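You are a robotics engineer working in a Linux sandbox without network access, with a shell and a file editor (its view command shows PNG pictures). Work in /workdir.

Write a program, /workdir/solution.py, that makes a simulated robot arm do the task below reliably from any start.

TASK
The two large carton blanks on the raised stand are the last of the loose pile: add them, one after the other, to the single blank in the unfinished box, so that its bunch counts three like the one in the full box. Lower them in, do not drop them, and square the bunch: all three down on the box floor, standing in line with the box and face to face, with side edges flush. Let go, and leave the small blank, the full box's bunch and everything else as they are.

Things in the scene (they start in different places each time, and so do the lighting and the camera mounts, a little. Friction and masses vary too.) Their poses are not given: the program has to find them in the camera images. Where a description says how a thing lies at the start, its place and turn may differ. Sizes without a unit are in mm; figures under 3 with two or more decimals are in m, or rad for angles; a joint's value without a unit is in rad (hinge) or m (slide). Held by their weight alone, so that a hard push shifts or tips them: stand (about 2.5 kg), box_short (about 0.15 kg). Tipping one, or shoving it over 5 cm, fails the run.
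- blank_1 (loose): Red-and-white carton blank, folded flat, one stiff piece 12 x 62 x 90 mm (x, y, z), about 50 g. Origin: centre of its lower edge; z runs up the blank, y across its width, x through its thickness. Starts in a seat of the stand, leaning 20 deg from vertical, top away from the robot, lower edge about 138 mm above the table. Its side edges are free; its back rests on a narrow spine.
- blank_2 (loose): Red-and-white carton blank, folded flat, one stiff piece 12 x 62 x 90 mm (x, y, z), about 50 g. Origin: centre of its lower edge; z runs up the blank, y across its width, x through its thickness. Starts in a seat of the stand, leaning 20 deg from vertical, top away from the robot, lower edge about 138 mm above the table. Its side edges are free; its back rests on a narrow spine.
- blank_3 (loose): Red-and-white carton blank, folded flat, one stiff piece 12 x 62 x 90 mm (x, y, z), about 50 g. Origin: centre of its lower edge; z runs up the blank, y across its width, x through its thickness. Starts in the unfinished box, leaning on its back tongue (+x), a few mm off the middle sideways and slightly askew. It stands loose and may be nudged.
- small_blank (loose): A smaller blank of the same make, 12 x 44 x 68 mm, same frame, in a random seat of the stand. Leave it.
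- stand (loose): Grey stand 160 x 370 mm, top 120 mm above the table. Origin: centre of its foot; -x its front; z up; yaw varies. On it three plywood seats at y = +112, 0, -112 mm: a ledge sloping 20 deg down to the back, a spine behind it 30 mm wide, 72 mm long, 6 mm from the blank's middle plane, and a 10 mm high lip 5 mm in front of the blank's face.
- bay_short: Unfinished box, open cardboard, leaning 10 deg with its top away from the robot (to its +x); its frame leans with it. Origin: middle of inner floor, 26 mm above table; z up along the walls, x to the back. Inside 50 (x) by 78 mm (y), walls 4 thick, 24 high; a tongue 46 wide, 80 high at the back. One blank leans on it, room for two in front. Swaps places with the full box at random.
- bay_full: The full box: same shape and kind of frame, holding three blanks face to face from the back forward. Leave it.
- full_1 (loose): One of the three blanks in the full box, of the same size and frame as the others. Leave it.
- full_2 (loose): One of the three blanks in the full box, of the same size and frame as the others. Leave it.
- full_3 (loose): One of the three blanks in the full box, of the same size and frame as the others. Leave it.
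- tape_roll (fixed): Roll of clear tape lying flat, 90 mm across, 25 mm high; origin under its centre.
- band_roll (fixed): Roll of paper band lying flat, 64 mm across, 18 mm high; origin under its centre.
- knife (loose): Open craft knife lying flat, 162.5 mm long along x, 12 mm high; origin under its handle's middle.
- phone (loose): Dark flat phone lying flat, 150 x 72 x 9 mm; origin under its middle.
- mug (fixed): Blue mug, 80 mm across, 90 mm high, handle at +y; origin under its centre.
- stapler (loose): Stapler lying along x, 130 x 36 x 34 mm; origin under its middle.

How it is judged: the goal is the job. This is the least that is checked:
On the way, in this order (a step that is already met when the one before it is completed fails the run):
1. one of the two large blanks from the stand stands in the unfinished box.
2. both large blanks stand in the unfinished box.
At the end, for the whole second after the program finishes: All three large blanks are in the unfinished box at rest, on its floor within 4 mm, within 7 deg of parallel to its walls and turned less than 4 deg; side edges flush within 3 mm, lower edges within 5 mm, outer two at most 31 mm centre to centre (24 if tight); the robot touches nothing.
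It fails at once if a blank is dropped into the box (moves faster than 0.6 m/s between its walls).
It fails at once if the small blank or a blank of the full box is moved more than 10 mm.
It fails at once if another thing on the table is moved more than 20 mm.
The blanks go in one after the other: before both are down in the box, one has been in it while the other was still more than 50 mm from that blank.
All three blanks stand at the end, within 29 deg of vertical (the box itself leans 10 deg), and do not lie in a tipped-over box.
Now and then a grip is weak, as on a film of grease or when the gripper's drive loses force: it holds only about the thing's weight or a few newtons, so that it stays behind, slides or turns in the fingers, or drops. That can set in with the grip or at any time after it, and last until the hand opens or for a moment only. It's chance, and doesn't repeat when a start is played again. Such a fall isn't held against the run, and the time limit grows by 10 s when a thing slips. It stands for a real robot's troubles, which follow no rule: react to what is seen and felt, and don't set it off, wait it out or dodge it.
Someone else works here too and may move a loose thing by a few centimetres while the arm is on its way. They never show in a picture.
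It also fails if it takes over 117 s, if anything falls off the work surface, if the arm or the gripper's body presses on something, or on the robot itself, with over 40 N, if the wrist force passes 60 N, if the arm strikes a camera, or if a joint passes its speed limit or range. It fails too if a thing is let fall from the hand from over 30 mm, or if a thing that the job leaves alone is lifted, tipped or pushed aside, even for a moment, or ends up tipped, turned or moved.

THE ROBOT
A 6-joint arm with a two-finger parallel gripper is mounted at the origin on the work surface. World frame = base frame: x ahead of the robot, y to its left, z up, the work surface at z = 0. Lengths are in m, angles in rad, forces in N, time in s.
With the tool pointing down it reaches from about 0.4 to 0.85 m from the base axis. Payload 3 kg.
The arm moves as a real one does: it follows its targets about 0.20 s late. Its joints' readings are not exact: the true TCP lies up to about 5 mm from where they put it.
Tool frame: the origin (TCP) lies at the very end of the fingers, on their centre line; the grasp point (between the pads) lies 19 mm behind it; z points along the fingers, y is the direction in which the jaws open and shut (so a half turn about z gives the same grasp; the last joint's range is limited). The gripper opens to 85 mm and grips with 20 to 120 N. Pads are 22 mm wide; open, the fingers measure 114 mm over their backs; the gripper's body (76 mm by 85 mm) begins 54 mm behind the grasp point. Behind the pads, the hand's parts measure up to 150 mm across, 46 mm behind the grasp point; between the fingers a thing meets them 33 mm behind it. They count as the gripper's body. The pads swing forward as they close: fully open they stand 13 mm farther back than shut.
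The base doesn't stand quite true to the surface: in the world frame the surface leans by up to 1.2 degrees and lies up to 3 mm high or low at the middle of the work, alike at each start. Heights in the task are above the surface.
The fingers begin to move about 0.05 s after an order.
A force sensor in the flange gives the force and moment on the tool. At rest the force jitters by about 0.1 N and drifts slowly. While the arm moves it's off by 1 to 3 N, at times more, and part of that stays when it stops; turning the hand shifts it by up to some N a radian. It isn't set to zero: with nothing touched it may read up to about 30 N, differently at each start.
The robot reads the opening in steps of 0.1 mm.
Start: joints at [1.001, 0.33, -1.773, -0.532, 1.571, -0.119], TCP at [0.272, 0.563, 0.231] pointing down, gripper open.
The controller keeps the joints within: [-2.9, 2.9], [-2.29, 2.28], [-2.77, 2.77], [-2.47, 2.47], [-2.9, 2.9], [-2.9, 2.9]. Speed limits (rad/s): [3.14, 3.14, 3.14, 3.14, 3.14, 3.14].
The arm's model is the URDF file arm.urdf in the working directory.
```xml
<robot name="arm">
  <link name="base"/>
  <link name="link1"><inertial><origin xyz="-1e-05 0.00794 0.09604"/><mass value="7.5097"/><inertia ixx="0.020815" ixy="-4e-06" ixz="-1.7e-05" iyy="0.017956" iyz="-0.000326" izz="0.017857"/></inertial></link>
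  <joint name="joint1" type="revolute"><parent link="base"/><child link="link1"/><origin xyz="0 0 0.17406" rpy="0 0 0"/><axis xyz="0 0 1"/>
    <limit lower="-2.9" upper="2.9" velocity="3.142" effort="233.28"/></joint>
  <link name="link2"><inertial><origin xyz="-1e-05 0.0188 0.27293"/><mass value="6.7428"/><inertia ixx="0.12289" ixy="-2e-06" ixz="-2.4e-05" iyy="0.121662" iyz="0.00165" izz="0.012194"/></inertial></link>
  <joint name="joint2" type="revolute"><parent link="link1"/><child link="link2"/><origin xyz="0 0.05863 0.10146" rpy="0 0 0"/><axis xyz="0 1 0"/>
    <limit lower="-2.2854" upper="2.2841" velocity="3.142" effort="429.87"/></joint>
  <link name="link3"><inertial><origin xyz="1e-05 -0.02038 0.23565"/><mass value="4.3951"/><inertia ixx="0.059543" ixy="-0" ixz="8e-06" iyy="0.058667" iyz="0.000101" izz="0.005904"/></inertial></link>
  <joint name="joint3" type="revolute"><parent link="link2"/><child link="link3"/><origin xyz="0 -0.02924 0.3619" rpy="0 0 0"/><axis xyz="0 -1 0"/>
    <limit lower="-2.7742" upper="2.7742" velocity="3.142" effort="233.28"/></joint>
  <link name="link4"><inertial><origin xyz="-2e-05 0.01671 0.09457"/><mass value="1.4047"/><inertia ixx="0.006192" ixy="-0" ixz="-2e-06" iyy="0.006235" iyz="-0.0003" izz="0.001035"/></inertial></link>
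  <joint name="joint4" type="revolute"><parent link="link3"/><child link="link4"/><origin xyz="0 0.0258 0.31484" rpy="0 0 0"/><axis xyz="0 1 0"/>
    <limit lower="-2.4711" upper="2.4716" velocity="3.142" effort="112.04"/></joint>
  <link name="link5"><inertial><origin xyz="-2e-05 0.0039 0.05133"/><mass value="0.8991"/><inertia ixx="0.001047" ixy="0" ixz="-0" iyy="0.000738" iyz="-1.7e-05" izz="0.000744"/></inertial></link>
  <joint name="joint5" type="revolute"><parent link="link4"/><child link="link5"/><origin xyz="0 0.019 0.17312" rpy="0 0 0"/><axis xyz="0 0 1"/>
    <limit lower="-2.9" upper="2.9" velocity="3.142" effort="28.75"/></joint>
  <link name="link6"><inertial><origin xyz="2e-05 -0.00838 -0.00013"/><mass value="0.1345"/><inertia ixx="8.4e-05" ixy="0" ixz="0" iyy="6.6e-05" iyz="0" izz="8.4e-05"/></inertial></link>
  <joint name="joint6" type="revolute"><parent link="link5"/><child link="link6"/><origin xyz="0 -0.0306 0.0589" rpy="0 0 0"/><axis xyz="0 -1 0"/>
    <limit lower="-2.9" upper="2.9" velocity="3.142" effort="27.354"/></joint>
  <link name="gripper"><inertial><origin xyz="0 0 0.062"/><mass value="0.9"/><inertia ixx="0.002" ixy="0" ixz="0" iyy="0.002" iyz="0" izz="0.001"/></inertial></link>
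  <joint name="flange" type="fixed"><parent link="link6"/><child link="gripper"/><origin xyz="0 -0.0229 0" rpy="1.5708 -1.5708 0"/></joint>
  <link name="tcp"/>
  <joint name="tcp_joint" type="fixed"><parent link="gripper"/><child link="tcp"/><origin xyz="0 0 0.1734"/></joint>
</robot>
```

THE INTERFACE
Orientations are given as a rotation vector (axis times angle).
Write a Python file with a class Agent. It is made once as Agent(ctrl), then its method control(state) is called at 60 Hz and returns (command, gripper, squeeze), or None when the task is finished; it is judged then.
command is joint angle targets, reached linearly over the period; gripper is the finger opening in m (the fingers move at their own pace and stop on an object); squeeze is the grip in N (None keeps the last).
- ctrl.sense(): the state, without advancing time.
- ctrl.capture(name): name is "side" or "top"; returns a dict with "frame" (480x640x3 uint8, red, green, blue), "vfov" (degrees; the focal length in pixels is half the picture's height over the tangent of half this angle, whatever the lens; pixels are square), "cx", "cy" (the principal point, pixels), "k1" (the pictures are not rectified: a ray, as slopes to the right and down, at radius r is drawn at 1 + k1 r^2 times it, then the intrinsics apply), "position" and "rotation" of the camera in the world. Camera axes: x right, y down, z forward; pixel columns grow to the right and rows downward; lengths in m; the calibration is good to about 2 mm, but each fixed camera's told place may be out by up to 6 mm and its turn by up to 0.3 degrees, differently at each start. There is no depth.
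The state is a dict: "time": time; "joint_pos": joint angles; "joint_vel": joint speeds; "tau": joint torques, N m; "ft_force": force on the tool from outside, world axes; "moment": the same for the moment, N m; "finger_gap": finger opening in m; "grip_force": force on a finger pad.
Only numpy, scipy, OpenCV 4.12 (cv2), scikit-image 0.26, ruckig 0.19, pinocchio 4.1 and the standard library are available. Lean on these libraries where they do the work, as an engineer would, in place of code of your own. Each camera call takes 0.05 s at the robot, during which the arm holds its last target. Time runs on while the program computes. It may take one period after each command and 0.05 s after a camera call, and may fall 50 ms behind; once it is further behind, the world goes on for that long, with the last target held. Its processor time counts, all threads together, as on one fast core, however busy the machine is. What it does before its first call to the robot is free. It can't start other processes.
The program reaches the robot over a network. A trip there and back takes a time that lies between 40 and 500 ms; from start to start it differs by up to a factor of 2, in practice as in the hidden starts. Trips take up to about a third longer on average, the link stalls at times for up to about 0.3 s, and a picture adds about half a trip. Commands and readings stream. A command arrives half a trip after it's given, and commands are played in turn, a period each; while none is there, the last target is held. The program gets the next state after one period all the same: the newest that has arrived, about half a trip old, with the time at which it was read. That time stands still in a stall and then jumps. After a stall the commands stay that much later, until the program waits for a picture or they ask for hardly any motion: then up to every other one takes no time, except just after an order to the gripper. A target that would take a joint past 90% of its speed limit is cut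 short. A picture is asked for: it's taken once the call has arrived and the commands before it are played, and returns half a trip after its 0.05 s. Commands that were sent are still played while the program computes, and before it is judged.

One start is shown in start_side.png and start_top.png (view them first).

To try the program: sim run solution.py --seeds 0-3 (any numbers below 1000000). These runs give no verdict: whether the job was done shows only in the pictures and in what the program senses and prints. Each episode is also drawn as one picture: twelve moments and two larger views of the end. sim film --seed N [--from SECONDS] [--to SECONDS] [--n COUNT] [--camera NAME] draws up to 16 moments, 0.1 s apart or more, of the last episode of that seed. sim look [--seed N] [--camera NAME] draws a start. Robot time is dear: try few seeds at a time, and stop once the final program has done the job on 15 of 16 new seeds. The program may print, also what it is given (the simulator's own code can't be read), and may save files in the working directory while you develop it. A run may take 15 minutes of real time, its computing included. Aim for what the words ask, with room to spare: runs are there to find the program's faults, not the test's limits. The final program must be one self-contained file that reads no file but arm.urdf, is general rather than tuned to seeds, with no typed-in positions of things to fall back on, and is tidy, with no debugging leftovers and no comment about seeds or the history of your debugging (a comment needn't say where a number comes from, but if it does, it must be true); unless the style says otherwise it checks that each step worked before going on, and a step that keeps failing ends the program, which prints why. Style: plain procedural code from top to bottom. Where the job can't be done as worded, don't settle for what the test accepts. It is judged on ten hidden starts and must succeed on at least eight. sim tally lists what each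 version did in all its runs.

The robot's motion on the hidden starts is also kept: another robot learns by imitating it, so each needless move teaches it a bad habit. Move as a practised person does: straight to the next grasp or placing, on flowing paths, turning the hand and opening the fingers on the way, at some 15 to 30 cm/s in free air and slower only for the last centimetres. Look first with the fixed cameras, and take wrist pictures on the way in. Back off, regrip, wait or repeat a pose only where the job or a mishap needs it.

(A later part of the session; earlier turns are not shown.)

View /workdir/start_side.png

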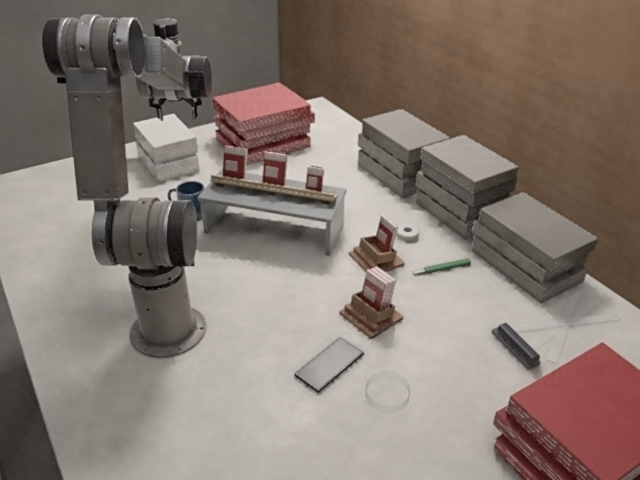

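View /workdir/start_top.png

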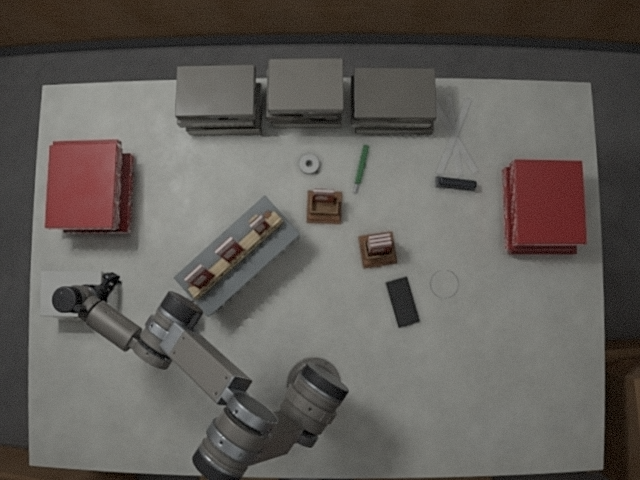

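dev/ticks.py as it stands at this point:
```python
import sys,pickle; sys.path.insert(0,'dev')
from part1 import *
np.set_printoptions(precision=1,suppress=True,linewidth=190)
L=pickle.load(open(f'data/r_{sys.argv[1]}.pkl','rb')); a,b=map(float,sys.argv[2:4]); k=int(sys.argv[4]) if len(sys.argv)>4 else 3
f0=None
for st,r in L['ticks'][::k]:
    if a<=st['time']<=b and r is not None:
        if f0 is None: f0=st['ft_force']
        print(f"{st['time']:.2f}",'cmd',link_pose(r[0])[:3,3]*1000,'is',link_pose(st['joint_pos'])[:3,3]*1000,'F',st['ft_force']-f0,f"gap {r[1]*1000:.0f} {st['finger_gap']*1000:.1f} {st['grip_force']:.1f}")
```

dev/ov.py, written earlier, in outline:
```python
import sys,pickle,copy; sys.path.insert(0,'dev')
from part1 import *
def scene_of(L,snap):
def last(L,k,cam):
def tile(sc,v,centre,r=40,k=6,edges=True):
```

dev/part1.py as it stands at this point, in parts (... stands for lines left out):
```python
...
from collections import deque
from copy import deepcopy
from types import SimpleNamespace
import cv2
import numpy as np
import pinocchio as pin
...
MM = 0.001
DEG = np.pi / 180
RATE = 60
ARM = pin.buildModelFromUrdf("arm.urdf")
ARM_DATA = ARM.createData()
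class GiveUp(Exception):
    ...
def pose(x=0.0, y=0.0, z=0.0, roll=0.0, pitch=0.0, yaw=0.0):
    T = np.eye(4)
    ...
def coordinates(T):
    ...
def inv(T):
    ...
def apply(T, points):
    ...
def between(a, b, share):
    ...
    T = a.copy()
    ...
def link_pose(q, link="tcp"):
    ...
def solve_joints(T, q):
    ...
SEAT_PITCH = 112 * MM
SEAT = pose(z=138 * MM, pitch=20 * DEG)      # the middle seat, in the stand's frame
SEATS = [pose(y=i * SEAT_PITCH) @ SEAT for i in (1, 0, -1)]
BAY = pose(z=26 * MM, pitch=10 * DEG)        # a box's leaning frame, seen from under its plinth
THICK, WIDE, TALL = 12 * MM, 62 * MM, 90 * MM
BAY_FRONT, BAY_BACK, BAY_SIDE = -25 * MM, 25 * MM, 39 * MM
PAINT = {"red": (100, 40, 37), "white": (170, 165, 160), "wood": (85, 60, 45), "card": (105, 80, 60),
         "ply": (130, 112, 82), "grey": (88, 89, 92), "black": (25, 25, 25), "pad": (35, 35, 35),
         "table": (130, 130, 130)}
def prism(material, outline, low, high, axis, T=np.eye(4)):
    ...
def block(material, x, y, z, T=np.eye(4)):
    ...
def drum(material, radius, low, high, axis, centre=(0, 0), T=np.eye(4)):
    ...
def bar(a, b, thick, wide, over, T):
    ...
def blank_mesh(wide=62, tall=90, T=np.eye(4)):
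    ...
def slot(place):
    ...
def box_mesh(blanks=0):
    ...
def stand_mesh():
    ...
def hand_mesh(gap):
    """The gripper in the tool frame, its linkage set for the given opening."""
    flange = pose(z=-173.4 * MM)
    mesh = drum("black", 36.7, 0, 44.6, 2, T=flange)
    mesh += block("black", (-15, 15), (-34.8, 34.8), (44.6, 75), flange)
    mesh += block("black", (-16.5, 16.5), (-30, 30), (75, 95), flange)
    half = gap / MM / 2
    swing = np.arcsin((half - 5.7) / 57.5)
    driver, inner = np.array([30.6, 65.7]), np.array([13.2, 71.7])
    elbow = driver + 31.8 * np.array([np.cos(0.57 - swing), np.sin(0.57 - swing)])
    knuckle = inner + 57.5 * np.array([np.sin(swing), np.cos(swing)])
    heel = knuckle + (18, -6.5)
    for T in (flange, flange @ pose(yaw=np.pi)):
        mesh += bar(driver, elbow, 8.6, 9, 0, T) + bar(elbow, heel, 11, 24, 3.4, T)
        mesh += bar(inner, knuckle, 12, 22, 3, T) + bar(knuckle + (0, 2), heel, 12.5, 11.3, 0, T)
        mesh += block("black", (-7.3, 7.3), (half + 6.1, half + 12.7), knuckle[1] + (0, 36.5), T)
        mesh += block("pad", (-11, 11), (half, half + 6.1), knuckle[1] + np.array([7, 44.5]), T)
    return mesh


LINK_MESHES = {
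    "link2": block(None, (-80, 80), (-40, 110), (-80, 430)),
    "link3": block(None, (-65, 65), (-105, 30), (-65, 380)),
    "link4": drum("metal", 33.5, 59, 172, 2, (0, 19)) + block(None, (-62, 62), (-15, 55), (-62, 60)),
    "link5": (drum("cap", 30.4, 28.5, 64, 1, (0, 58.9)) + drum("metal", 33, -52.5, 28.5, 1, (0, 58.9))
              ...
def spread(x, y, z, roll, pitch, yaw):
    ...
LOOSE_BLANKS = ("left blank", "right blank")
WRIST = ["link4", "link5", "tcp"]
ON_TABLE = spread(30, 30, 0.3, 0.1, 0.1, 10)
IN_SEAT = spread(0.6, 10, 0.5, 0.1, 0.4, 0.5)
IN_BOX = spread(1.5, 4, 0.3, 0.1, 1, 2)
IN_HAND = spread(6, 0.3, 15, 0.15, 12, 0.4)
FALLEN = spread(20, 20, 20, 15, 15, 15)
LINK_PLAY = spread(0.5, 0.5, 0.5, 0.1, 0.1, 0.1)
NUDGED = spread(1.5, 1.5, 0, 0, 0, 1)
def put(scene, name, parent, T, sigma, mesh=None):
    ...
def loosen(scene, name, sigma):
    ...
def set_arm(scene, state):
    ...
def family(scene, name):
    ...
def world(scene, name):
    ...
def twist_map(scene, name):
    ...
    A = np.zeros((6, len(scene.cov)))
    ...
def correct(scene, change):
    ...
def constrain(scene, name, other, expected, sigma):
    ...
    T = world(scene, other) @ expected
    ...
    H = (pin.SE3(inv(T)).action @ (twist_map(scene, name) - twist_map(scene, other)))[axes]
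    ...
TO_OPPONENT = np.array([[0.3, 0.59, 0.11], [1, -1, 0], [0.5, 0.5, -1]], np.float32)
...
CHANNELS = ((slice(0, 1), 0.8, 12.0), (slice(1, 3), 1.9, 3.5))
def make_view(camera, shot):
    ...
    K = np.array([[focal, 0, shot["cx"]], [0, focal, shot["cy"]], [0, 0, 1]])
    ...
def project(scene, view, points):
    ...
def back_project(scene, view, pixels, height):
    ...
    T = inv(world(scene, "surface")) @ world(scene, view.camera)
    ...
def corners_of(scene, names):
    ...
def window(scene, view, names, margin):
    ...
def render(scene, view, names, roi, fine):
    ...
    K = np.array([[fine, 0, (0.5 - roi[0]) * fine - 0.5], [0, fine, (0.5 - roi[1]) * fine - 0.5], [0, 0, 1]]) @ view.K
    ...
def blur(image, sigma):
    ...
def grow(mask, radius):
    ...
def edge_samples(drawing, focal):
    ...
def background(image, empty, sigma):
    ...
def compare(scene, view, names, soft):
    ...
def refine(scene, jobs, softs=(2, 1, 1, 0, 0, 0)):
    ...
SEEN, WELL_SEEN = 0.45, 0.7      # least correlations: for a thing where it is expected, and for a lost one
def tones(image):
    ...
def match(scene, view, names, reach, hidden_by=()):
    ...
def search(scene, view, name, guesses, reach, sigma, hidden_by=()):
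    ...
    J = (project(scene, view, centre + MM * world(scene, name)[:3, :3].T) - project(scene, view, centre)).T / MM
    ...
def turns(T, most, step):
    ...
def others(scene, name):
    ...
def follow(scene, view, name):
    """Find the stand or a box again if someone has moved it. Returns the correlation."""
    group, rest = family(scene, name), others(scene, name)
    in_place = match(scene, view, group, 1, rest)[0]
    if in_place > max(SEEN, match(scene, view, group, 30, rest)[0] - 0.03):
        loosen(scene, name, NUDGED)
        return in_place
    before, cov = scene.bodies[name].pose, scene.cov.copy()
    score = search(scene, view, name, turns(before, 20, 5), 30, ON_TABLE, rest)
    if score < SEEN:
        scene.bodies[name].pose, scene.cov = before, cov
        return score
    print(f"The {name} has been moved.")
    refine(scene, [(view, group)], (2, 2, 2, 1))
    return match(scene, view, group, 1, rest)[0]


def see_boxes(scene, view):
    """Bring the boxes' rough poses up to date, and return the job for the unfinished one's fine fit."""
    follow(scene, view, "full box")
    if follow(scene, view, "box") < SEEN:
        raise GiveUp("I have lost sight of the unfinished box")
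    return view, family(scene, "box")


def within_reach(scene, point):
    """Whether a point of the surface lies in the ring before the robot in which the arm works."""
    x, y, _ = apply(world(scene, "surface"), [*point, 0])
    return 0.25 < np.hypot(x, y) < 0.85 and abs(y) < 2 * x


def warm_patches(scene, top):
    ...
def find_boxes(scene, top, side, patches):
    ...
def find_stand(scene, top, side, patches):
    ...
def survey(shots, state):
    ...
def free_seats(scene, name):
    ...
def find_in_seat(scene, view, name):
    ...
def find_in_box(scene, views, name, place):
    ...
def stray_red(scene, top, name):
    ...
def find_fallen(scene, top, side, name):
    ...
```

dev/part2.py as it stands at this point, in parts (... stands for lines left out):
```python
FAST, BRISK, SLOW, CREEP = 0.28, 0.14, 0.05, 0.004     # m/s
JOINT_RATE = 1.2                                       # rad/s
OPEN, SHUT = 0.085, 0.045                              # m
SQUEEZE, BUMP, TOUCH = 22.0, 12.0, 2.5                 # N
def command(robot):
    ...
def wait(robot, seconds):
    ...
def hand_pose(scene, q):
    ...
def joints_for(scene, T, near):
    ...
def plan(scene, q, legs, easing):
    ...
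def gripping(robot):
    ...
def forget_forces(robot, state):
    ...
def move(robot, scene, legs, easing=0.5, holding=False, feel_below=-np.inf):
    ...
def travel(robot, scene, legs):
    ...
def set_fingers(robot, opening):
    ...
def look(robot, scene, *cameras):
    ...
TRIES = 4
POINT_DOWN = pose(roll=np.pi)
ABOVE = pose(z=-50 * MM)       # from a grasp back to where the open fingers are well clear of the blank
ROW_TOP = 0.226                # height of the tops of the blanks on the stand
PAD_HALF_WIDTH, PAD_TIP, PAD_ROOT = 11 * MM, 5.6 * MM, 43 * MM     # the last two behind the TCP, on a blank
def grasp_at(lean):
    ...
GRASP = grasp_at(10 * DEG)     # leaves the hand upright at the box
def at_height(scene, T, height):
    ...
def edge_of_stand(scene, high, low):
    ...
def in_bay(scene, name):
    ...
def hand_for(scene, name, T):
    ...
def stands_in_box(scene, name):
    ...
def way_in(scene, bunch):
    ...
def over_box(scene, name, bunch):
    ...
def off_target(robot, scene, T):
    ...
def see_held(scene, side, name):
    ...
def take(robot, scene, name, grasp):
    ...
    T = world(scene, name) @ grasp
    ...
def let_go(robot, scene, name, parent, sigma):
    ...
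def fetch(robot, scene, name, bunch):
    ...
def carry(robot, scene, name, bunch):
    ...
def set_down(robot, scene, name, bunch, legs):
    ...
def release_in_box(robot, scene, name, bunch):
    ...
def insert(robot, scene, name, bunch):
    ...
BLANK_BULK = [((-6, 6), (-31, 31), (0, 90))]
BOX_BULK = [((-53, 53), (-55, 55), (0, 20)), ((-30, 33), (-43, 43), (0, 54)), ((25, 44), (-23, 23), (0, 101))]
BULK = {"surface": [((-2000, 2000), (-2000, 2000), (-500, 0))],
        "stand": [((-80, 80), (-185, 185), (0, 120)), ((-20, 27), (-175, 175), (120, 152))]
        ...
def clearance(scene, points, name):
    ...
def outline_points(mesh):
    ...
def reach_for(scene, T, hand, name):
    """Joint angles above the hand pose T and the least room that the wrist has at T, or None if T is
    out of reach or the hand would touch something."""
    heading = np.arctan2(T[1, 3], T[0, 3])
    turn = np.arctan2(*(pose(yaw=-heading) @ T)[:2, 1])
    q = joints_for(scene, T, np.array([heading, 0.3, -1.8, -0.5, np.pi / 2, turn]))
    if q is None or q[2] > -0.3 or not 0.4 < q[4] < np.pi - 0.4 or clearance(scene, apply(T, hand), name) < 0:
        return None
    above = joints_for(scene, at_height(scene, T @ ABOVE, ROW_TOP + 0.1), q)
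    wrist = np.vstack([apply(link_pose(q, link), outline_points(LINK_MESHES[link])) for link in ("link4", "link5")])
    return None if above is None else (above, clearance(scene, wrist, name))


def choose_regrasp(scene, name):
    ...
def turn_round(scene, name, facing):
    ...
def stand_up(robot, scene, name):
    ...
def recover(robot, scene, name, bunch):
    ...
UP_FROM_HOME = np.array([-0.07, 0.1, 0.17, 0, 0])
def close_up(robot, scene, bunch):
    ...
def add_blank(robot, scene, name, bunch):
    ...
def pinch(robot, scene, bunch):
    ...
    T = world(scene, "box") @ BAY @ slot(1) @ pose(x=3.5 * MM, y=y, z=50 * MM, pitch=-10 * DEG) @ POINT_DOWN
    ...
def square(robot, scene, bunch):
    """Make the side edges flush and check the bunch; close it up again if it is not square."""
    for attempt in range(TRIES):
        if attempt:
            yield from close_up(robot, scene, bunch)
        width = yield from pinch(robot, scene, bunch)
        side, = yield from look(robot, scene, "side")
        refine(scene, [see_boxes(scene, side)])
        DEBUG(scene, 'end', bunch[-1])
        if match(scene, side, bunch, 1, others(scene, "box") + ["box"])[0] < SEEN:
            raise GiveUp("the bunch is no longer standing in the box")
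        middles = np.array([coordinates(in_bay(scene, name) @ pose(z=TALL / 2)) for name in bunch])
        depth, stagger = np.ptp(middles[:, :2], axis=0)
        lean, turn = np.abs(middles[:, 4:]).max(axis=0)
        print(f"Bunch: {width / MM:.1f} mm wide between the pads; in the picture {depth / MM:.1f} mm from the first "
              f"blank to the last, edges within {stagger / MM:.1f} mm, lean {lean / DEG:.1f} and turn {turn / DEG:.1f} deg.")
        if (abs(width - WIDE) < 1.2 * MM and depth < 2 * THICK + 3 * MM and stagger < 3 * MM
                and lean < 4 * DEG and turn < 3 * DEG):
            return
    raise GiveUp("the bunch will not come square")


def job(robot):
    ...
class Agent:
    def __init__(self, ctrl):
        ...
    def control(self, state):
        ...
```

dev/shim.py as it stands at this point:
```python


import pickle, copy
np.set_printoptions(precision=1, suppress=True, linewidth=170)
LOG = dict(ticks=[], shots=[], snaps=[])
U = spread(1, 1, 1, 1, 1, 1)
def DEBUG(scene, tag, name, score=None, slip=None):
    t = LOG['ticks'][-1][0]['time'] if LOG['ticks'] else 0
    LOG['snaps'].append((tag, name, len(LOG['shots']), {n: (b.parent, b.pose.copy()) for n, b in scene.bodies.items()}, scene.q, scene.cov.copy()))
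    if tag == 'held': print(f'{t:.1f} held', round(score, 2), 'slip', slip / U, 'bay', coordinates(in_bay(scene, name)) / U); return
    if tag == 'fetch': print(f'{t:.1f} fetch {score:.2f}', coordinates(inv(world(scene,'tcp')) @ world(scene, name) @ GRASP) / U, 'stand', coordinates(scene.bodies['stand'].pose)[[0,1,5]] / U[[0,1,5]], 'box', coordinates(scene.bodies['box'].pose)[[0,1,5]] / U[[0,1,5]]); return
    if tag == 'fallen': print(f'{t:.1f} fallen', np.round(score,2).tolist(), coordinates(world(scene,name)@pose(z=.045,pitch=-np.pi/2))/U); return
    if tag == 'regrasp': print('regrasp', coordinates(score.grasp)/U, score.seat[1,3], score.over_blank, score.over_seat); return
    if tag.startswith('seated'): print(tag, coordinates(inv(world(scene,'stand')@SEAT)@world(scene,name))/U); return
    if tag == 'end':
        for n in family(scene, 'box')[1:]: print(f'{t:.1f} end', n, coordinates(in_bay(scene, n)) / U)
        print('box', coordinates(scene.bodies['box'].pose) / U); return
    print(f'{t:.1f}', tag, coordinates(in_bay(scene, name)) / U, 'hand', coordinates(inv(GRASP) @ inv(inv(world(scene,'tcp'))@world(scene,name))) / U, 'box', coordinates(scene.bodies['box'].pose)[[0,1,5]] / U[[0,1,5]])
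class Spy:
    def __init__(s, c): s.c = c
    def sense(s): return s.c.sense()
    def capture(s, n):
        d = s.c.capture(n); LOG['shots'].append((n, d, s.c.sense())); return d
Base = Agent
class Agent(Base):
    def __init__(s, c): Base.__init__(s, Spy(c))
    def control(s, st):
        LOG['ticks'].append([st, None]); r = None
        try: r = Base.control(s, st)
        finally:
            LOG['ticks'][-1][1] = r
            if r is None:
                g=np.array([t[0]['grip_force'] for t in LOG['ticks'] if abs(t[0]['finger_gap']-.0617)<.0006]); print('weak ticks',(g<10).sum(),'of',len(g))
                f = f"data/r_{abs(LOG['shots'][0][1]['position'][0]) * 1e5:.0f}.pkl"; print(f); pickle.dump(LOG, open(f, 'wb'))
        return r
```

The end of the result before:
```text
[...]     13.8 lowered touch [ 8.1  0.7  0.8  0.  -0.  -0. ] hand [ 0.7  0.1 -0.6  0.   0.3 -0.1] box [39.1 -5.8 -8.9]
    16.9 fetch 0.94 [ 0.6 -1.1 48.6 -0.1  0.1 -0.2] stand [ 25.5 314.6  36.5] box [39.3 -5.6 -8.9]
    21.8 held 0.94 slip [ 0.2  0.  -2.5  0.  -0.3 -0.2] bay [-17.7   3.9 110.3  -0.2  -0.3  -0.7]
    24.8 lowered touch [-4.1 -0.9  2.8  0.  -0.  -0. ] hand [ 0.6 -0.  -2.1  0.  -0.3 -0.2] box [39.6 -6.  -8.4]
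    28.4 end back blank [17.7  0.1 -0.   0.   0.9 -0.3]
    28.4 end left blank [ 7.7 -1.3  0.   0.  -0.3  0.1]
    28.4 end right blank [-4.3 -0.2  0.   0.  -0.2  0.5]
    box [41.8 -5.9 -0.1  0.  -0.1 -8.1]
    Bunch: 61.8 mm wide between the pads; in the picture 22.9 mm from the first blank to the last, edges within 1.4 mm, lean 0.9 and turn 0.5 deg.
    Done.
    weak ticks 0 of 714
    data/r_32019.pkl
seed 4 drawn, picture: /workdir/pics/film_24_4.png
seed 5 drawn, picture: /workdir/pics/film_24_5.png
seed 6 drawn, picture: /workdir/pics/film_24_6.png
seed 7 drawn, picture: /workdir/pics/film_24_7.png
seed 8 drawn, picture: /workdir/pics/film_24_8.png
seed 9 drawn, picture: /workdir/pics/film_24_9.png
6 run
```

```bash
cd /workdir; python3 dev/ticks.py 31146 23.4 25.9 4; echo; python3 dev/ticks.py 30787 19.5 22.6 5;  python3 - <<'E'
import sys; sys.path.insert(0,'dev')
from ov import *
T=[]
for r,tag,i in (('30787','fetch',0),('30787','held',0),('32060','held',0),('31146','held',1)):
    L=pickle.load(open(f'data/r_{r}.pkl','rb')); s=[s for s in L['snaps'] if s[0]==tag][i]; sc=scene_of(L,s)
    T.append(tile(sc,last(L,s[2],'side'),apply(world(sc,'tcp'),[0,0,-.0 if tag=='fetch' else .02]),60,4))
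save(T)
E
```

View /tmp/ov.png

```text
23.40 cmd [497.9   7.7 185.1] is [498.1   7.8 188.6] F [0. 0. 0.] gap 45 61.5 24.1
23.47 cmd [497.5   7.6 179.3] is [498.1   7.8 188.6] F [-0.  -0.   0.2] gap 45 61.5 24.1
23.52 cmd [496.8   7.4 171. ] is [498.1   7.8 188.6] F [0.3 0.1 0.2] gap 45 61.5 24.1
23.61 cmd [496.    7.3 161.8] is [498.1   7.8 188.6] F [0.1 0.1 0.2] gap 45 61.5 24.1
23.64 cmd [495.2   7.1 152.5] is [498.1   7.8 188.6] F [ 0.2  0.1 -0. ] gap 45 61.5 24.1
23.73 cmd [494.5   7.  143.3] is [498.1   7.8 188.3] F [ 0.1 -0.3  1. ] gap 45 61.5 24.1
23.80 cmd [493.7   6.8 134.3] is [498.    7.8 187.3] F [ 0.3 -0.5  0.7] gap 45 61.5 24.1
23.88 cmd [493.2   6.7 126.4] is [497.9   7.8 184.1] F [0.3 0.5 1. ] gap 45 61.5 24.1
23.91 cmd [492.9   6.7 119.9] is [497.8   7.8 181.8] F [0.1 0.2 0. ] gap 45 61.5 24.1
24.01 cmd [493.    6.8 114.5] is [497.1   7.3 172.2] F [ 0.4  0.5 -0.2] gap 45 61.5 24.1
24.07 cmd [493.2   6.9 109.5] is [496.5   7.  164.3] F [0.3 0.2 0.2] gap 45 61.5 24.3
24.14 cmd [493.4   6.9 104.5] is [495.8   6.7 155.7] F [0.8 0.2 0.1] gap 45 61.9 5.2
24.21 cmd [493.6   7.   99.6] is [495.1   6.4 147. ] F [ 0.3 -0.3 -1.3] gap 45 61.4 29.6
24.27 cmd [493.7   7.   95.2] is [494.4   6.1 139. ] F [ 0.6 -0.5 -0.2] gap 45 61.4 29.5
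24.34 cmd [493.6   7.1  91.7] is [493.8   6.  131.7] F [-0.1 -0.6 -1. ] gap 45 61.4 29.5
24.40 cmd [493.4   7.1  89.3] is [493.5   5.9 125.9] F [ 1.  -0.5 -0.6] gap 45 61.4 29.5
24.46 cmd [493.2   7.1  87.5] is [493.3   5.8 120.5] F [ 0.8  0.2 -1.2] gap 45 61.4 29.5
24.52 cmd [492.9   7.1  85.9] is [493.2   5.8 114.9] F [-0.1 -0.1 -0.1] gap 45 61.4 29.5
24.59 cmd [492.7   7.1  84.5] is [493.3   5.8 109.6] F [-0.1  0.5 -0.5] gap 45 61.4 29.5
24.66 cmd [492.5   7.1  83.4] is [493.4   5.8 104.5] F [ 0.5  1.  -0.1] gap 45 61.4 29.5
24.73 cmd [492.4   7.1  82.8] is [493.4   5.8  99.3] F [ 0.8 -0.  -0.8] gap 45 61.4 29.5
24.80 cmd [492.3   7.1  82.5] is [493.4   5.8  95.4] F [ 0.6  0.2 -0.8] gap 45 61.4 29.5
24.88 cmd [492.3   7.1  82.2] is [493.3   5.8  91.9] F [-0.6 -0.3 -0.5] gap 45 61.4 29.6
24.93 cmd [492.2   7.1  81.9] is [493.1   5.9  89.8] F [-0.8 -0.7 -0.2] gap 45 61.4 29.6
25.01 cmd [492.2   7.1  81.7] is [493.    6.4  87.5] F [-0.9 -0.6  0.2] gap 45 61.4 29.6
25.07 cmd [492.1   7.1  81.4] is [492.8   6.5  85.9] F [ 0.3 -0.4 -0.4] gap 45 61.4 29.6
25.13 cmd [492.1   7.1  81.1] is [492.6   6.6  84.7] F [ 0.6  0.5 -0.5] gap 45 61.4 29.6
25.21 cmd [492.1   7.1  80.9] is [492.5   6.7  83.7] F [-0.   0.2 -0.4] gap 45 61.4 29.6
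25.27 cmd [492.    7.1  80.8] is [492.6   6.8  83.3] F [-0.5 -0.2  3.8] gap 85 61.4 29.9
25.33 cmd [492.    7.1  80.8] is [492.9   6.8  83.2] F [-1.3 -1.3  8.1] gap 85 61.4 30.3
25.41 cmd [492.    7.1  80.8] is [493.1   6.8  83.1] F [-2.2 -1.  12.3] gap 85 61.4 30.6
25.47 cmd [492.    7.1  80.8] is [493.3   6.8  83.1] F [-2.9 -1.  14.6] gap 85 61.4 30.8
25.52 cmd [492.    7.1  80.8] is [493.4   6.8  83.1] F [-4.1 -1.1 17.2] gap 85 61.4 31.1
25.60 cmd [492.    7.1  80.8] is [493.6   6.8  83. ] F [-5.  -0.5 21.5] gap 85 61.4 31.4
25.66 cmd [492.    7.1  80.8] is [493.    6.8  82.2] F [-0.2  0.1 -0. ] gap 85 66.0 0.0
25.74 cmd [492.    7.1  80.8] is [492.3   6.9  81.2] F [ 0.5 -0.2  0.2] gap 85 77.3 0.0
25.78 cmd [492.1   7.1  80.7] is [492.2   6.9  81. ] F [ 0.3 -0.   0.6] gap 85 82.7 0.0
25.88 cmd [492.5   7.2  80.6] is [492.1   7.   80.9] F [ 0.4 -0.   0.7] gap 85 85.0 0.0

19.56 cmd [634.2 203.  190.4] is [634.9 203.  193.8] F [0. 0. 0.] gap 45 85.0 0.0
19.64 cmd [634.2 203.  190.4] is [634.6 203.  192.1] F [-1.2 -0.4 -0.2] gap 45 85.0 0.0
19.72 cmd [634.2 203.  190.4] is [634.4 203.  191.3] F [ 0.  -0.7 -0.2] gap 45 82.6 0.0
19.80 cmd [634.2 203.  190.4] is [634.3 203.  190.9] F [ 0.1 -0.5 -0.5] gap 45 71.6 0.0
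19.90 cmd [634.2 203.  190.4] is [634.4 203.1 190.9] F [-5.1 -3.2 12. ] gap 45 61.6 25.0
19.98 cmd [634.2 203.  190.4] is [634.5 203.1 190.9] F [-3.8 -2.2  6.6] gap 45 61.6 24.4
20.07 cmd [634.2 203.  190.8] is [634.4 203.1 190.8] F [ 0.3 -0.2  1.4] gap 45 61.6 24.6
20.15 cmd [634.7 203.  193. ] is [634.4 203.1 190.8] F [-0.3  0.1 -0.3] gap 45 61.8 8.3
20.23 cmd [635.8 202.9 198.7] is [634.4 203.1 190.8] F [ 0.2 -0.1  0.1] gap 45 61.9 2.3
20.31 cmd [637.6 202.8 208.2] is [634.4 203.1 190.8] F [ 0.5 -0.2 -0.1] gap 45 61.9 2.1
20.40 cmd [639.4 202.7 221.6] is [634.1 203.1 190.4] F [ 0.1 -0.5  0. ] gap 45 61.9 1.9
20.48 cmd [640.7 202.7 239. ] is [634.  203.  190.3] F [-0.3 -0.4  0.5] gap 45 61.9 1.8
20.56 cmd [641.1 202.5 259.9] is [634.  203.  190.3] F [ 0.  -0.5  0.6] gap 45 61.9 1.8
20.63 cmd [639.4 200.3 280.4] is [633.7 203.  190.6] F [ 0.1 -0.7 -0.7] gap 45 61.9 1.7
20.71 cmd [634.  193.1 295.2] is [634.2 203.1 193.7] F [-0.8 -1.1 -1.4] gap 45 61.9 1.8
20.81 cmd [624.3 179.8 302.4] is [636.2 203.5 204.1] F [ 0.6 -0.1 -1.4] gap 45 61.9 2.1
20.90 cmd [611.3 162.3 304.2] is [638.1 203.8 218.3] F [-0.3  0.7 -1.4] gap 45 61.8 2.1
20.98 cmd [602.9 151.1 304.2] is [639.3 204.  234.6] F [ 0.4 -0.2 -0.9] gap 85 53.7 0.0
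21.06 cmd [602.9 151.1 304.2] is [639.2 204.  251.2] F [ 1.3 -1.  -0.6] gap 85 45.2 0.0
21.15 cmd [602.9 151.1 304.2] is [635.7 202.6 270.2] F [ 1.7 -0.4  0.1] gap 85 45.0 0.0
21.23 cmd [602.9 151.1 304.2] is [632.1 196.9 284.8] F [1.2 1.1 0.7] gap 85 45.0 0.0
21.30 cmd [602.9 151.1 304.2] is [624.5 186.8 294.4] F [1.4 0.9 0.7] gap 85 45.0 0.0
21.38 cmd [602.9 151.1 304.2] is [613.6 173.6 297.8] F [-0.2 -0.9  0.4] gap 85 53.2 0.0
21.97 cmd [602.9 151.1 304.2] is [602.9 151.8 303.9] F [ 0.5 -0.6 -0.4] gap 85 85.0 0.0
22.05 cmd [602.9 151.1 303.1] is [602.9 151.5 304. ] F [ 0.6 -0.6 -0.3] gap 85 85.0 0.0
22.12 cmd [603.1 151.1 297.3] is [602.9 151.3 304.1] F [ 0.8 -0.5 -0.7] gap 85 85.0 0.0
22.22 cmd [603.8 151.7 284.7] is [602.9 151.2 304.2] F [ 0.3  0.1 -0.5] gap 85 85.0 0.0
22.30 cmd [606.5 155.1 269.3] is [602.9 151.2 304.2] F [ 0.1 -0.1 -0.7] gap 85 85.0 0.0
22.35 cmd [613.6 164.1 258.2] is [602.9 151.2 304.2] F [ 0.3 -0.2 -0.5] gap 85 85.0 0.0
22.47 cmd [624.5 177.9 253. ] is [602.9 151.1 303.5] F [ 0.4 -0.4 -0.6] gap 85 85.0 0.0
22.55 cmd [634.5 191.3 249.6] is [603.  151.1 301.5] F [-0.  -0.1  0.7] gap 85 85.0 0.0
```

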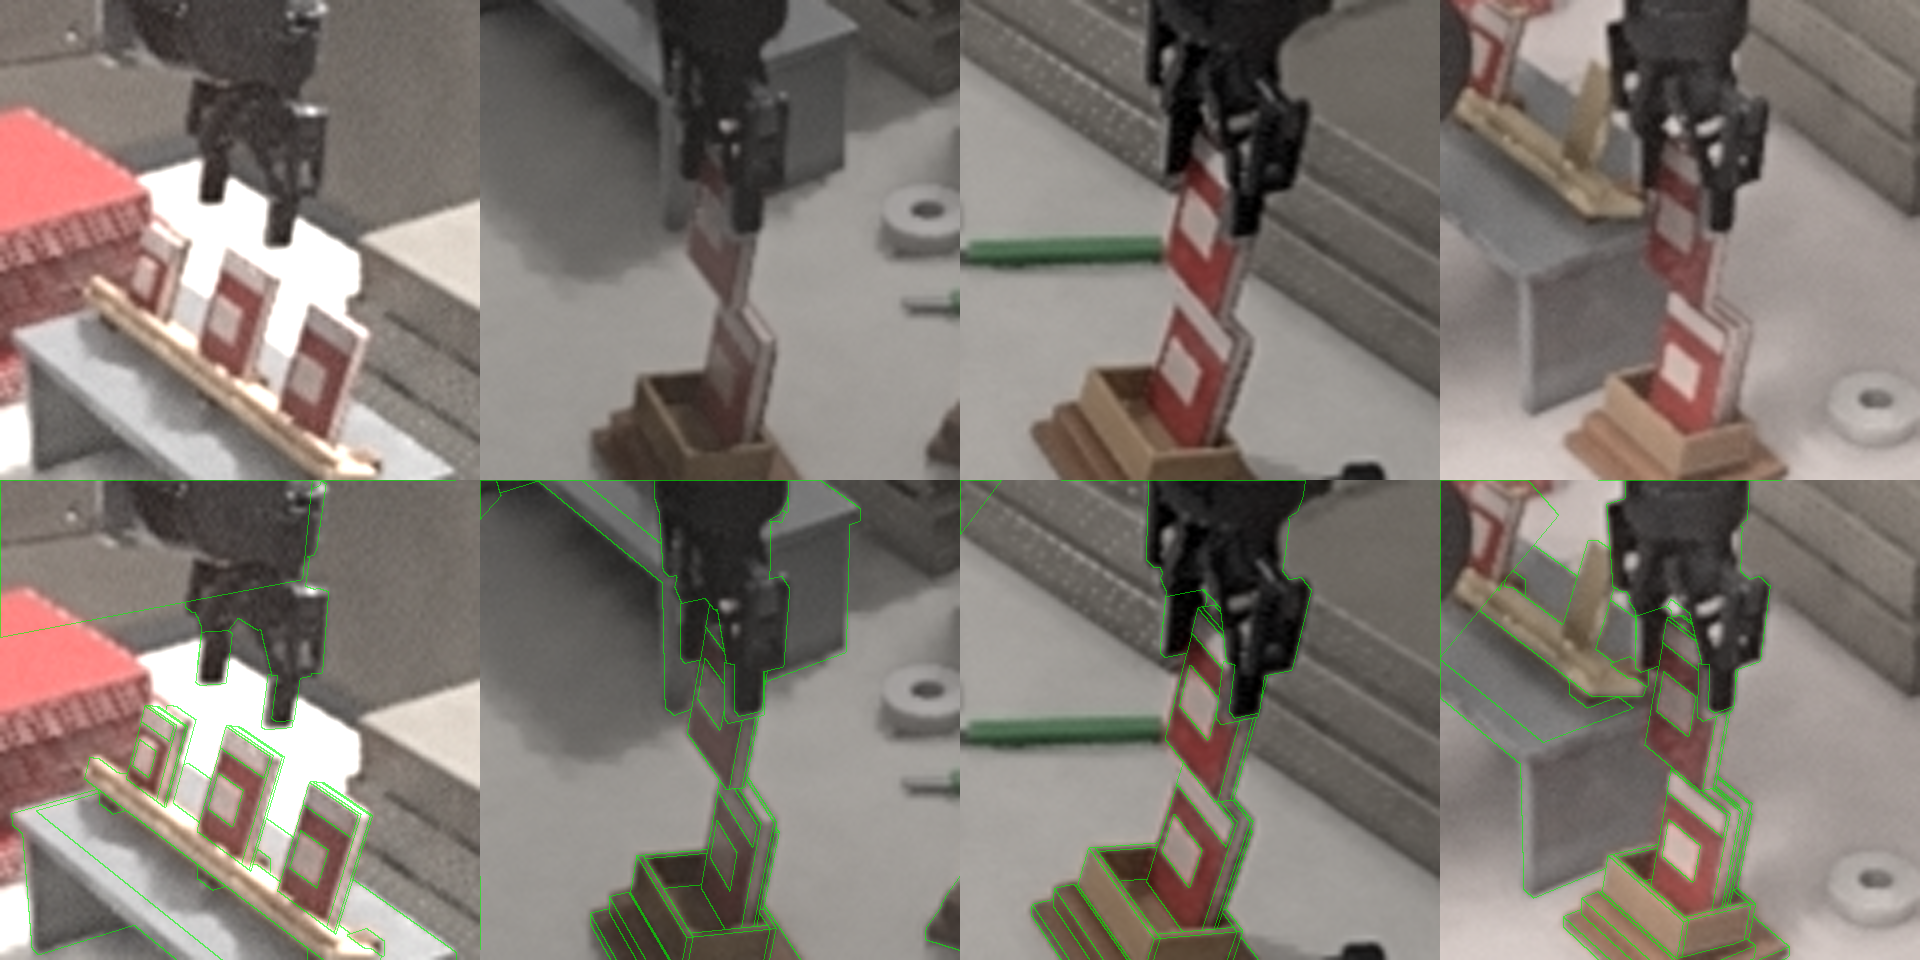

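```bash
cd /workdir; python3 - <<'E'
s=open('dev/part1.py').read()
s=s.replace('''    "link3": block(None, (-65, 65), (-105, 30), (-65, 380)),''','''    "link3": (block(None, (-48, 48), (-65, 5), (0, 300)) + drum(None, 68, -110, 10, 1)
              + drum(None, 58, -105, 26, 1, (0, 315))),''')
s=s.replace('''+ block(None, (-62, 62), (-15, 55), (-62, 60)),''','''+ drum(None, 60, -5, 40, 1),''')
open('dev/part1.py','w').write(s)
E
python3 - <<'E'
import sys; sys.path.insert(0,'dev')
from ov import *
T=[]
for r,tag,i,cam in (('30787','fetch',0,'side'),('30787','fetch',0,'top'),('32060','held',0,'side'),('31146','fetch',0,'top')):
    L=pickle.load(open(f'data/r_{r}.pkl','rb')); s=[s for s in L['snaps'] if s[0]==tag][i]; sc=scene_of(L,s)
    T.append(tile(sc,last(L,s[2],cam),apply(world(sc,'link4'),[0,0,0]),120,2))
save(T)
E
```

View /tmp/ov.png

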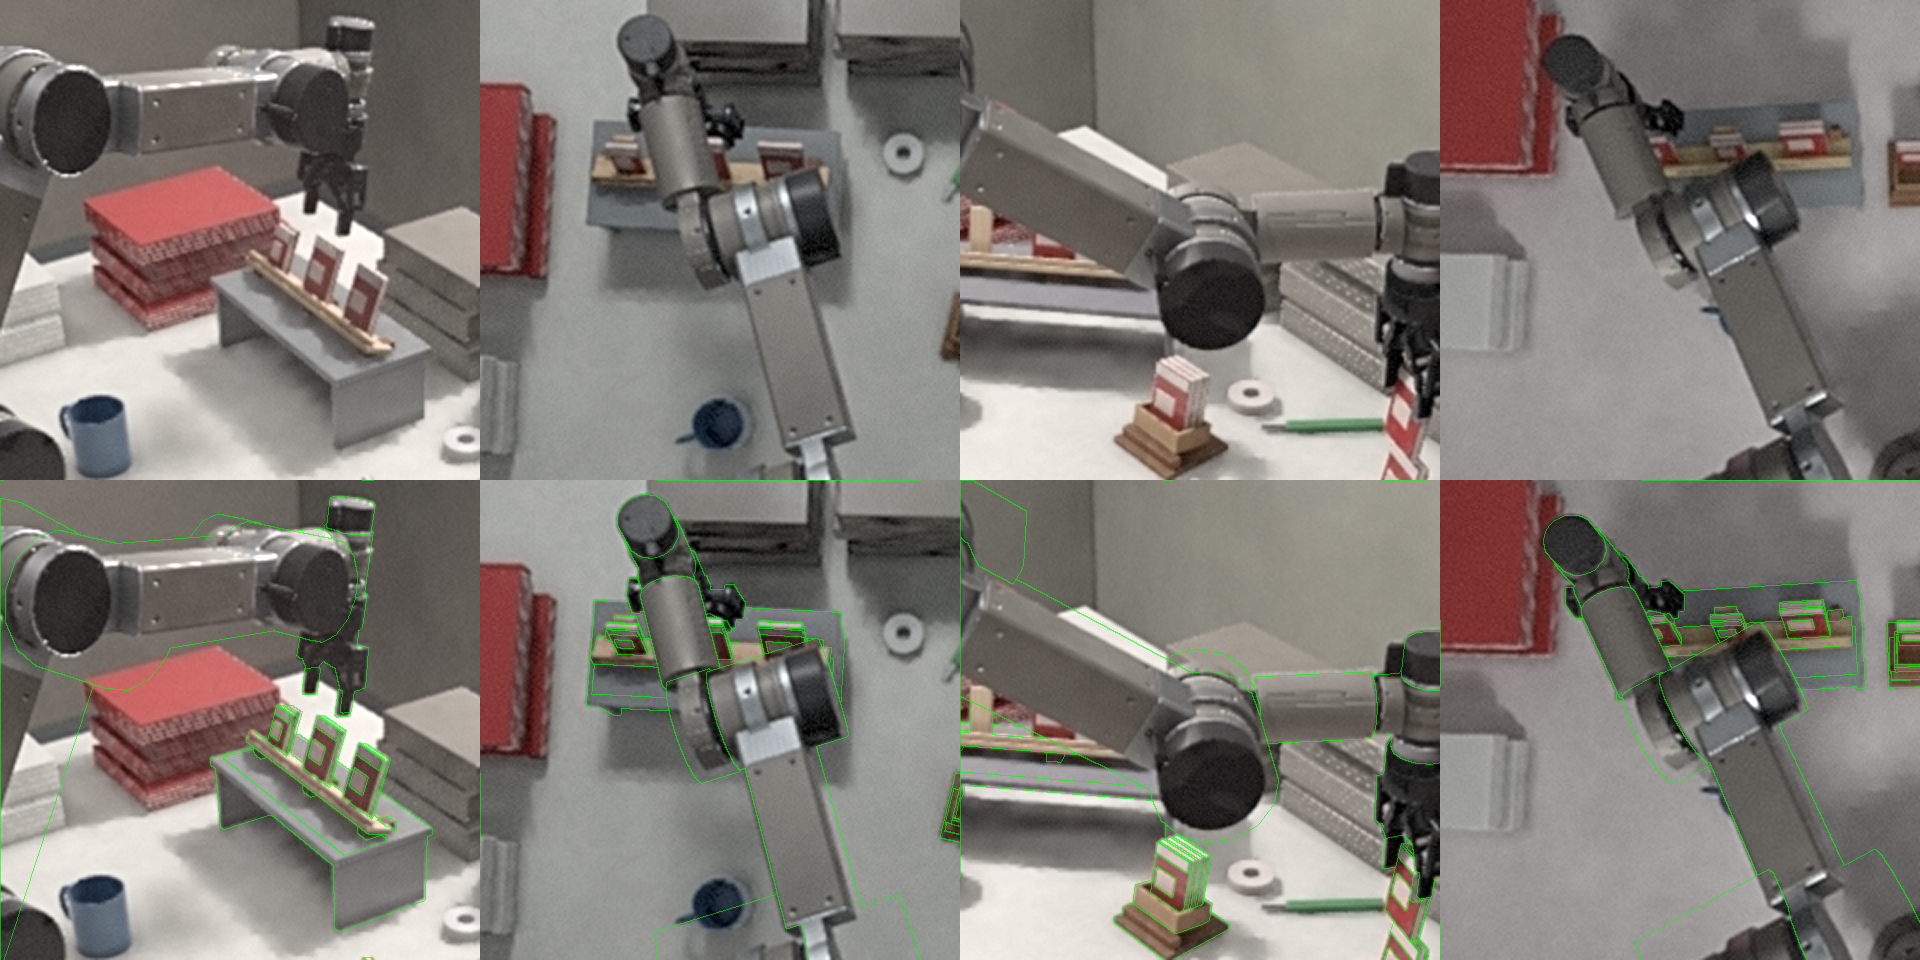

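```bash
cd /workdir; python3 - <<'E'
s=open('dev/part1.py').read()
s=s.replace("drum(None, 58, -105, 26, 1, (0, 315))","drum(None, 53, -103, 26, 1, (0, 315))").replace("drum(None, 60, -5, 40, 1)","drum(None, 53, -5, 38, 1)")
a=s.index("def see_boxes"); b=s.index("def within_reach")
s=s[:a]+'''def see_box(scene, view):
    """Bring the unfinished box's rough pose up to date, and return the job for its fine fit."""
    if follow(scene, view, "box") < SEEN:
        raise GiveUp("I have lost sight of the unfinished box")
    return view, family(scene, "box")


'''+s[b:]
s=s.replace("""    if score < SEEN:
        scene.bodies[name].pose, scene.cov = before, cov
        return score
""","""    if score < max(SEEN, in_place + 0.03):
        scene.bodies[name].pose, scene.cov = before, cov
        return in_place
""")
open('dev/part1.py','w').write(s)
s=open('dev/part2.py').read()
s=s.replace("see_boxes","see_box").replace('for link in ("link4", "link5")])','for link in ("link3", "link4", "link5")])').replace("stagger < 3 * MM","stagger < 4 * MM")
open('dev/part2.py','w').write(s)
E
cat > dev/inject.py <<'E'

PLAN = {'32713': ('drop', 0, 1.5), '30890': ('drop', 1, 2.6), '32022': ('drop', 0, 0.65), '33429': ('move', .03, -.02, 8),
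        '31146': ('drop', 0, 3.9), '32060': ('drop', 1, 1.0), '34749': ('drop', 0, 1.9), '30787': ('move', -.03, .03, -10), '34019': ('drop', 1, 1.4), '32019': ('drop', 0, 1.1)}
ST = dict(n=-1, t=None, prev=OPEN, until=-1)
def plan_now(): return PLAN.get(f"{abs(LOG['shots'][0][1]['position'][0]) * 1e5:.0f}", ('none',))
_carry = carry
def carry(*a):
    ST['n'] += 1; ST['t'] = len(LOG['ticks'])
    p = plan_now()
    if p[0] == 'move' and ST['n'] == 0:
        b = a[1].bodies['box']; b.pose = b.pose @ pose(p[1], p[2], yaw=p[3] * DEG)
    if p[0] == 'move' and ST['n'] == 0:
        b = a[1].bodies['stand']; b.pose = b.pose @ pose(p[2], p[1], yaw=p[3] * DEG / 2)
    return (yield from _carry(*a))
_command = command
def command(robot):
    r = _command(robot); p = plan_now()
    if p[0] == 'drop' and ST['n'] == p[1] and 0 <= (len(LOG['ticks']) - ST['t']) / 60 - p[2] < 0.3 and r[1] == SHUT:
        return r[0], 0.0645, r[2]
    return r
E
cat dev/part1.py dev/part2.py dev/shim.py dev/inject.py > try.py; sim run try.py --seeds 0-5
```

```text
seed 0: ran (18.62 s, 5.12 s of it while the program computed)
  peaks (forces smoothed over 0.04 s; joint_speed as a share of its limit): {'wrist_N': 9.7, 'joint_speed': 0.2}
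  printed:
    4.5 fetch 0.92 [-0.8  0.7 49.8 -0.1 -0.1  0.3] stand [ 13.9 361.2  40.5] box [-23.3 -18.5 -16.6]
    The left blank is not in the hand: looking for it.
    13.9 fallen [[0.93, 0.97], [0.91, -0.11], [0.93, 0.3], [0.54, 0.7]] [ 468.8  303.6    8.  -177.8   -0.3  100.2]
    Stopped: the left blank lies where I cannot pick it up.
    weak ticks 0 of 117
    data/r_32713.pkl
seed 1: ran (45.66 s, 5.13 s of it while the program computed)
  peaks (forces smoothed over 0.04 s; joint_speed as a share of its limit): {'wrist_N': 14.58, 'joint_speed': 0.29}
  printed:
    4.7 fetch 0.94 [ 1.4  0.6 46.4 -0.   0.2 -0.1] stand [-71.2 192.6  16.1] box [  -4.  -118.5   -6.6]
    11.1 held 0.97 slip [-1.2  0.  -1.3 -0.   0.5 -0.7] bay [ -3.8  -0.5 110.8   0.1   0.7  -0.9]
    14.8 lowered touch [ 8.  -1.3  0.4 -0.  -0.   0. ] hand [ 1.   0.1 -1.1  0.1  0.4 -0.7] box [  -5.1 -117.5   -6.5]
    18.0 fetch 0.97 [ 0.6 -0.9 47.5 -0.  -0.1  0.2] stand [-72.3 194.2  16.1] box [  -5.2 -117.3   -6.5]
    23.2 held 0.97 slip [  7.2  -0.  -35.6   0.   -0.2  -0.4] bay [-9.5  1.7 77.2  0.1  0.1 -0.2]
    The right blank has slipped in the fingers.
    24.7 lowered lost [-9.6  1.  73.   0.1  0.1 -0.2] hand [ -0.6   0.1 -36.3   0.1  -0.2  -0.4] box [  -6.2 -117.5   -6.6]
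    The right blank is not in the hand: looking for it.
    The box has been moved.
    30.6 inbox [-3.1 -6.6  0.4  0.  -1.4 -0.3] hand [-349.  -648.7 -213.3    1.2   -1.   -71.3] box [  -5.7 -117.9   -6.8]
    43.6 end back blank [18.2 -3.9 -0.   0.   0.6 -0. ]
    43.6 end left blank [ 7.4 -5.2  0.  -0.  -0.   0.4]
    43.6 end right blank [-4.3 -5.4  0.   0.  -0.1  0.2]
    box [  -6.1 -120.     0.1   -0.1   -0.2   -6.8]
    Bunch: 61.8 mm wide between the pads; in the picture 23.0 mm from the first blank to the last, edges within 1.5 mm, lean 0.6 and turn 0.4 deg.
    Done.
    weak ticks 4 of 660
    data/r_30890.pkl
seed 2: ran (39.86 s, 4.93 s of it while the program computed)
  peaks (forces smoothed over 0.04 s; joint_speed as a share of its limit): {'wrist_N': 16.57, 'joint_speed': 0.23}
  printed:
    4.9 fetch 0.96 [ 1.5  0.3 47.7 -0.   0.   0.8] stand [ 21.7 261.8  17.5] box [-148.1 -303.7   -7.5]
    The left blank is not in the hand: looking for it.
    11.9 fetch 0.92 [-1.6  0.4 50.  -0.3 -0.   1.4] stand [ 21.9 262.2  17.5] box [-147.8 -303.2   -7.6]
    18.5 held 0.82 slip [-0.1  0.1  2.4  0.1  0.7 -1.7] bay [ -7.9   7.  113.4   0.2   1.3  -1.8]
    21.4 lowered touch [ 8.2  1.9  3.5  0.  -0.1  0. ] hand [-1.   0.3  2.   0.2  0.5 -1.8] box [-149.  -304.    -7.7]
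    25.0 fetch 0.96 [ 0.1 -1.2 48.8 -0.2 -0.2  0.5] stand [ 20.9 262.2  17.5] box [-148.9 -303.7   -7.7]
    30.6 held 0.94 slip [-0.5  0.   0.9  0.  -1.2  0. ] bay [-19.9   2.7 110.7  -0.3  -1.    1.5]
    34.3 lowered touch [-4.2 -0.3  1.7 -0.  -0.  -0.1] hand [ 1.3  0.1  0.9  0.  -1.1  0. ] box [-146.8 -304.1   -9.4]
    37.9 end back blank [16.8  3.  -0.1  0.   1.4  0.1]
    37.9 end left blank [ 7.7  1.2  0.  -0.  -0.3  0. ]
    37.9 end right blank [-3.6  1.8  0.  -0.  -0.9 -0.9]
    box [-144.1 -305.1   -0.2   -0.4   -0.1   -8.3]
    Bunch: 61.8 mm wide between the pads; in the picture 22.3 mm from the first blank to the last, edges within 1.7 mm, lean 1.4 and turn 0.9 deg.
    Done.
    weak ticks 3 of 835
    data/r_32022.pkl
seed 3: ran (38.48 s, 6.0 s of it while the program computed)
  peaks (forces smoothed over 0.04 s; joint_speed as a share of its limit): {'wrist_N': 19.38, 'joint_speed': 0.36}
  printed:
    5.6 fetch 0.97 [ 1.3  0.6 47.3 -0.5  0.   0.1] stand [ 17.2 129.3   4.4] box [-120.3 -150.   -17.3]
    The box has been moved.
    11.8 held 0.92 slip [ 0.8  0.   8.9  0.   1.  -0. ] bay [ 22.7 -15.3 119.2  -1.8   0.    8.5]
    The left blank has slipped in the fingers.
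    13.8 held 0.82 slip [ 0.8  0.  -0.3 -0.  -0.   0.1] bay [ -4.5   1.9 107.7   0.3   0.1   0.1]
    17.9 lowered touch [ 7.5  3.6 -0.8 -0.  -0.   0. ] hand [ 2.7 -0.   0.5 -0.   0.1  0.1] box [-121.  -147.9  -17.8]
    The stand has been moved.
    20.8 fetch 0.97 [10.1 30.9 47.6  0.7 -0.3  3.8] stand [ 17.5 130.7   4.4] box [-120.7 -148.1  -17.3]
    23.5 fetch 0.97 [ 0.8  1.2 49.8 -0.   0.1  0.5] stand [ 17.6 130.8   4.3] box [-120.3 -148.1  -17.4]
    28.7 held 0.82 slip [-1.3 -0.  -1.2 -0.   0.6  0.6] bay [-17.5   3.4 111.1  -0.    0.5   0.8]
    32.5 lowered touch [-4.   2.   0.7  0.  -0.   0. ] hand [ 0.9 -0.1 -0.8 -0.1  0.4  0.5] box [-120.5 -147.7  -17.7]
    36.4 end back blank [20.7  2.5  0.1  0.  -0.6  0.3]
    36.4 end left blank [ 7.6  1.   0.   0.  -0.2  0.5]
    36.4 end right blank [-2.9  0.8  0.   0.  -1.6 -0.4]
    box [-119.5 -148.2   -0.3   -0.3    0.1  -17.7]
    Bunch: 61.9 mm wide between the pads; in the picture 24.3 mm from the first blank to the last, edges within 1.7 mm, lean 1.6 and turn 0.5 deg.
    Done.
    weak ticks 5 of 828
    data/r_33429.pkl
seed 4: stopped at 13.06 s: the force at the wrist passed 60 N (13.06 s, 2.86 s of it while the program computed)
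  peaks (forces smoothed over 0.04 s; joint_speed as a share of its limit): {'wrist_N': 60.95, 'joint_speed': 0.29}
  printed:
    4.5 fetch 0.90 [-0.5  0.7 48.   0.   0.3  0.1] stand [-51.2 285.2   4.3] box [-55.9   8.7   2.4]
    10.8 held 0.96 slip [-1.7  0.  -1.6  0.   0.9 -0.5] bay [ -6.5   5.  110.1   0.1   1.   -1.1]
seed 5: ran (63.78 s, 6.64 s of it while the program computed)
  peaks (forces smoothed over 0.04 s; joint_speed as a share of its limit): {'wrist_N': 25.65, 'joint_speed': 0.38}
  printed:
    4.3 fetch 0.92 [-3.1  1.8 45.9 -0.3 -0.1  0.2] stand [-21.9 280.8  45.6] box [  66.7 -295.1  -16.9]
    11.2 held 0.97 slip [ 1.2  0.1 -1.6 -0.  -0.4 -0.5] bay [ -3.9   4.  109.4  -0.2  -0.3  -0.6]
    14.8 lowered touch [ 7.9  3.   0.1 -0.  -0.   0. ] hand [-0.4  0.  -1.6  0.1 -0.4 -0.5] box [  65.9 -295.1  -17.1]
    18.7 fetch 0.94 [-0.  -1.2 50.4 -0.3  0.2  0.4] stand [-22.7 281.9  45.5] box [  66.2 -294.8  -17.1]
    The right blank is not in the hand: looking for it.
    26.5 fallen [[0.96, 0.96], [0.96, 0.06], [0.67, 0.72], [0.97, 0.12]] [443.8  67.   10.7  -8.   -0.4  52.5]
    regrasp [  5.2   0.   63.9 180.  -70.    0. ] 0.0 [ 0.2 -0.1 -1.8  0.   1.2 -0.7] [ 0.2  0.4 -2.4 -2.   2.  -0.4]
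    seated bump [-2.  -0.2 -0.4 -0.2 -0.2  0. ]
    48.7 fetch 0.94 [-1.  -0.8 51.3 -0.2  0.  -0.1] stand [-23.3 282.   45.6] box [  67.5 -294.8  -16.6]
    54.5 held 0.96 slip [-0.2  0.1  0.5 -0.   0.2 -0.7] bay [-17.8   3.5 109.7  -0.3   0.2  -1.2]
    58.1 lowered touch [-4.   1.8  1.5 -0.  -0.   0. ] hand [-0.1  0.2  0.5  0.1  0.2 -0.6] box [  67.4 -295.2  -16.6]
    61.8 end back blank [19.1  1.9 -0.   0.   0.3  0. ]
    61.8 end left blank [ 7.2  1.2 -0.   0.   0.6 -0.1]
    61.8 end right blank [-3.9  1.1  0.  -0.   0.  -0.7]
    box [  69.6 -296.2   -0.3   -0.2   -0.3  -16. ]
    Bunch: 61.8 mm wide between the pads; in the picture 23.2 mm from the first blank to the last, edges within 0.8 mm, lean 0.6 and turn 0.7 deg.
    Done.
    weak ticks 2 of 1502
    data/r_32060.pkl
seed 0 drawn, picture: /workdir/pics/film_30_0.png
seed 1 drawn, picture: /workdir/pics/film_30_1.png
seed 2 drawn, picture: /workdir/pics/film_30_2.png
seed 3 drawn, picture: /workdir/pics/film_30_3.png
seed 4 drawn, picture: /workdir/pics/film_30_4.png
seed 5 drawn, picture: /workdir/pics/film_30_5.png
6 run
```

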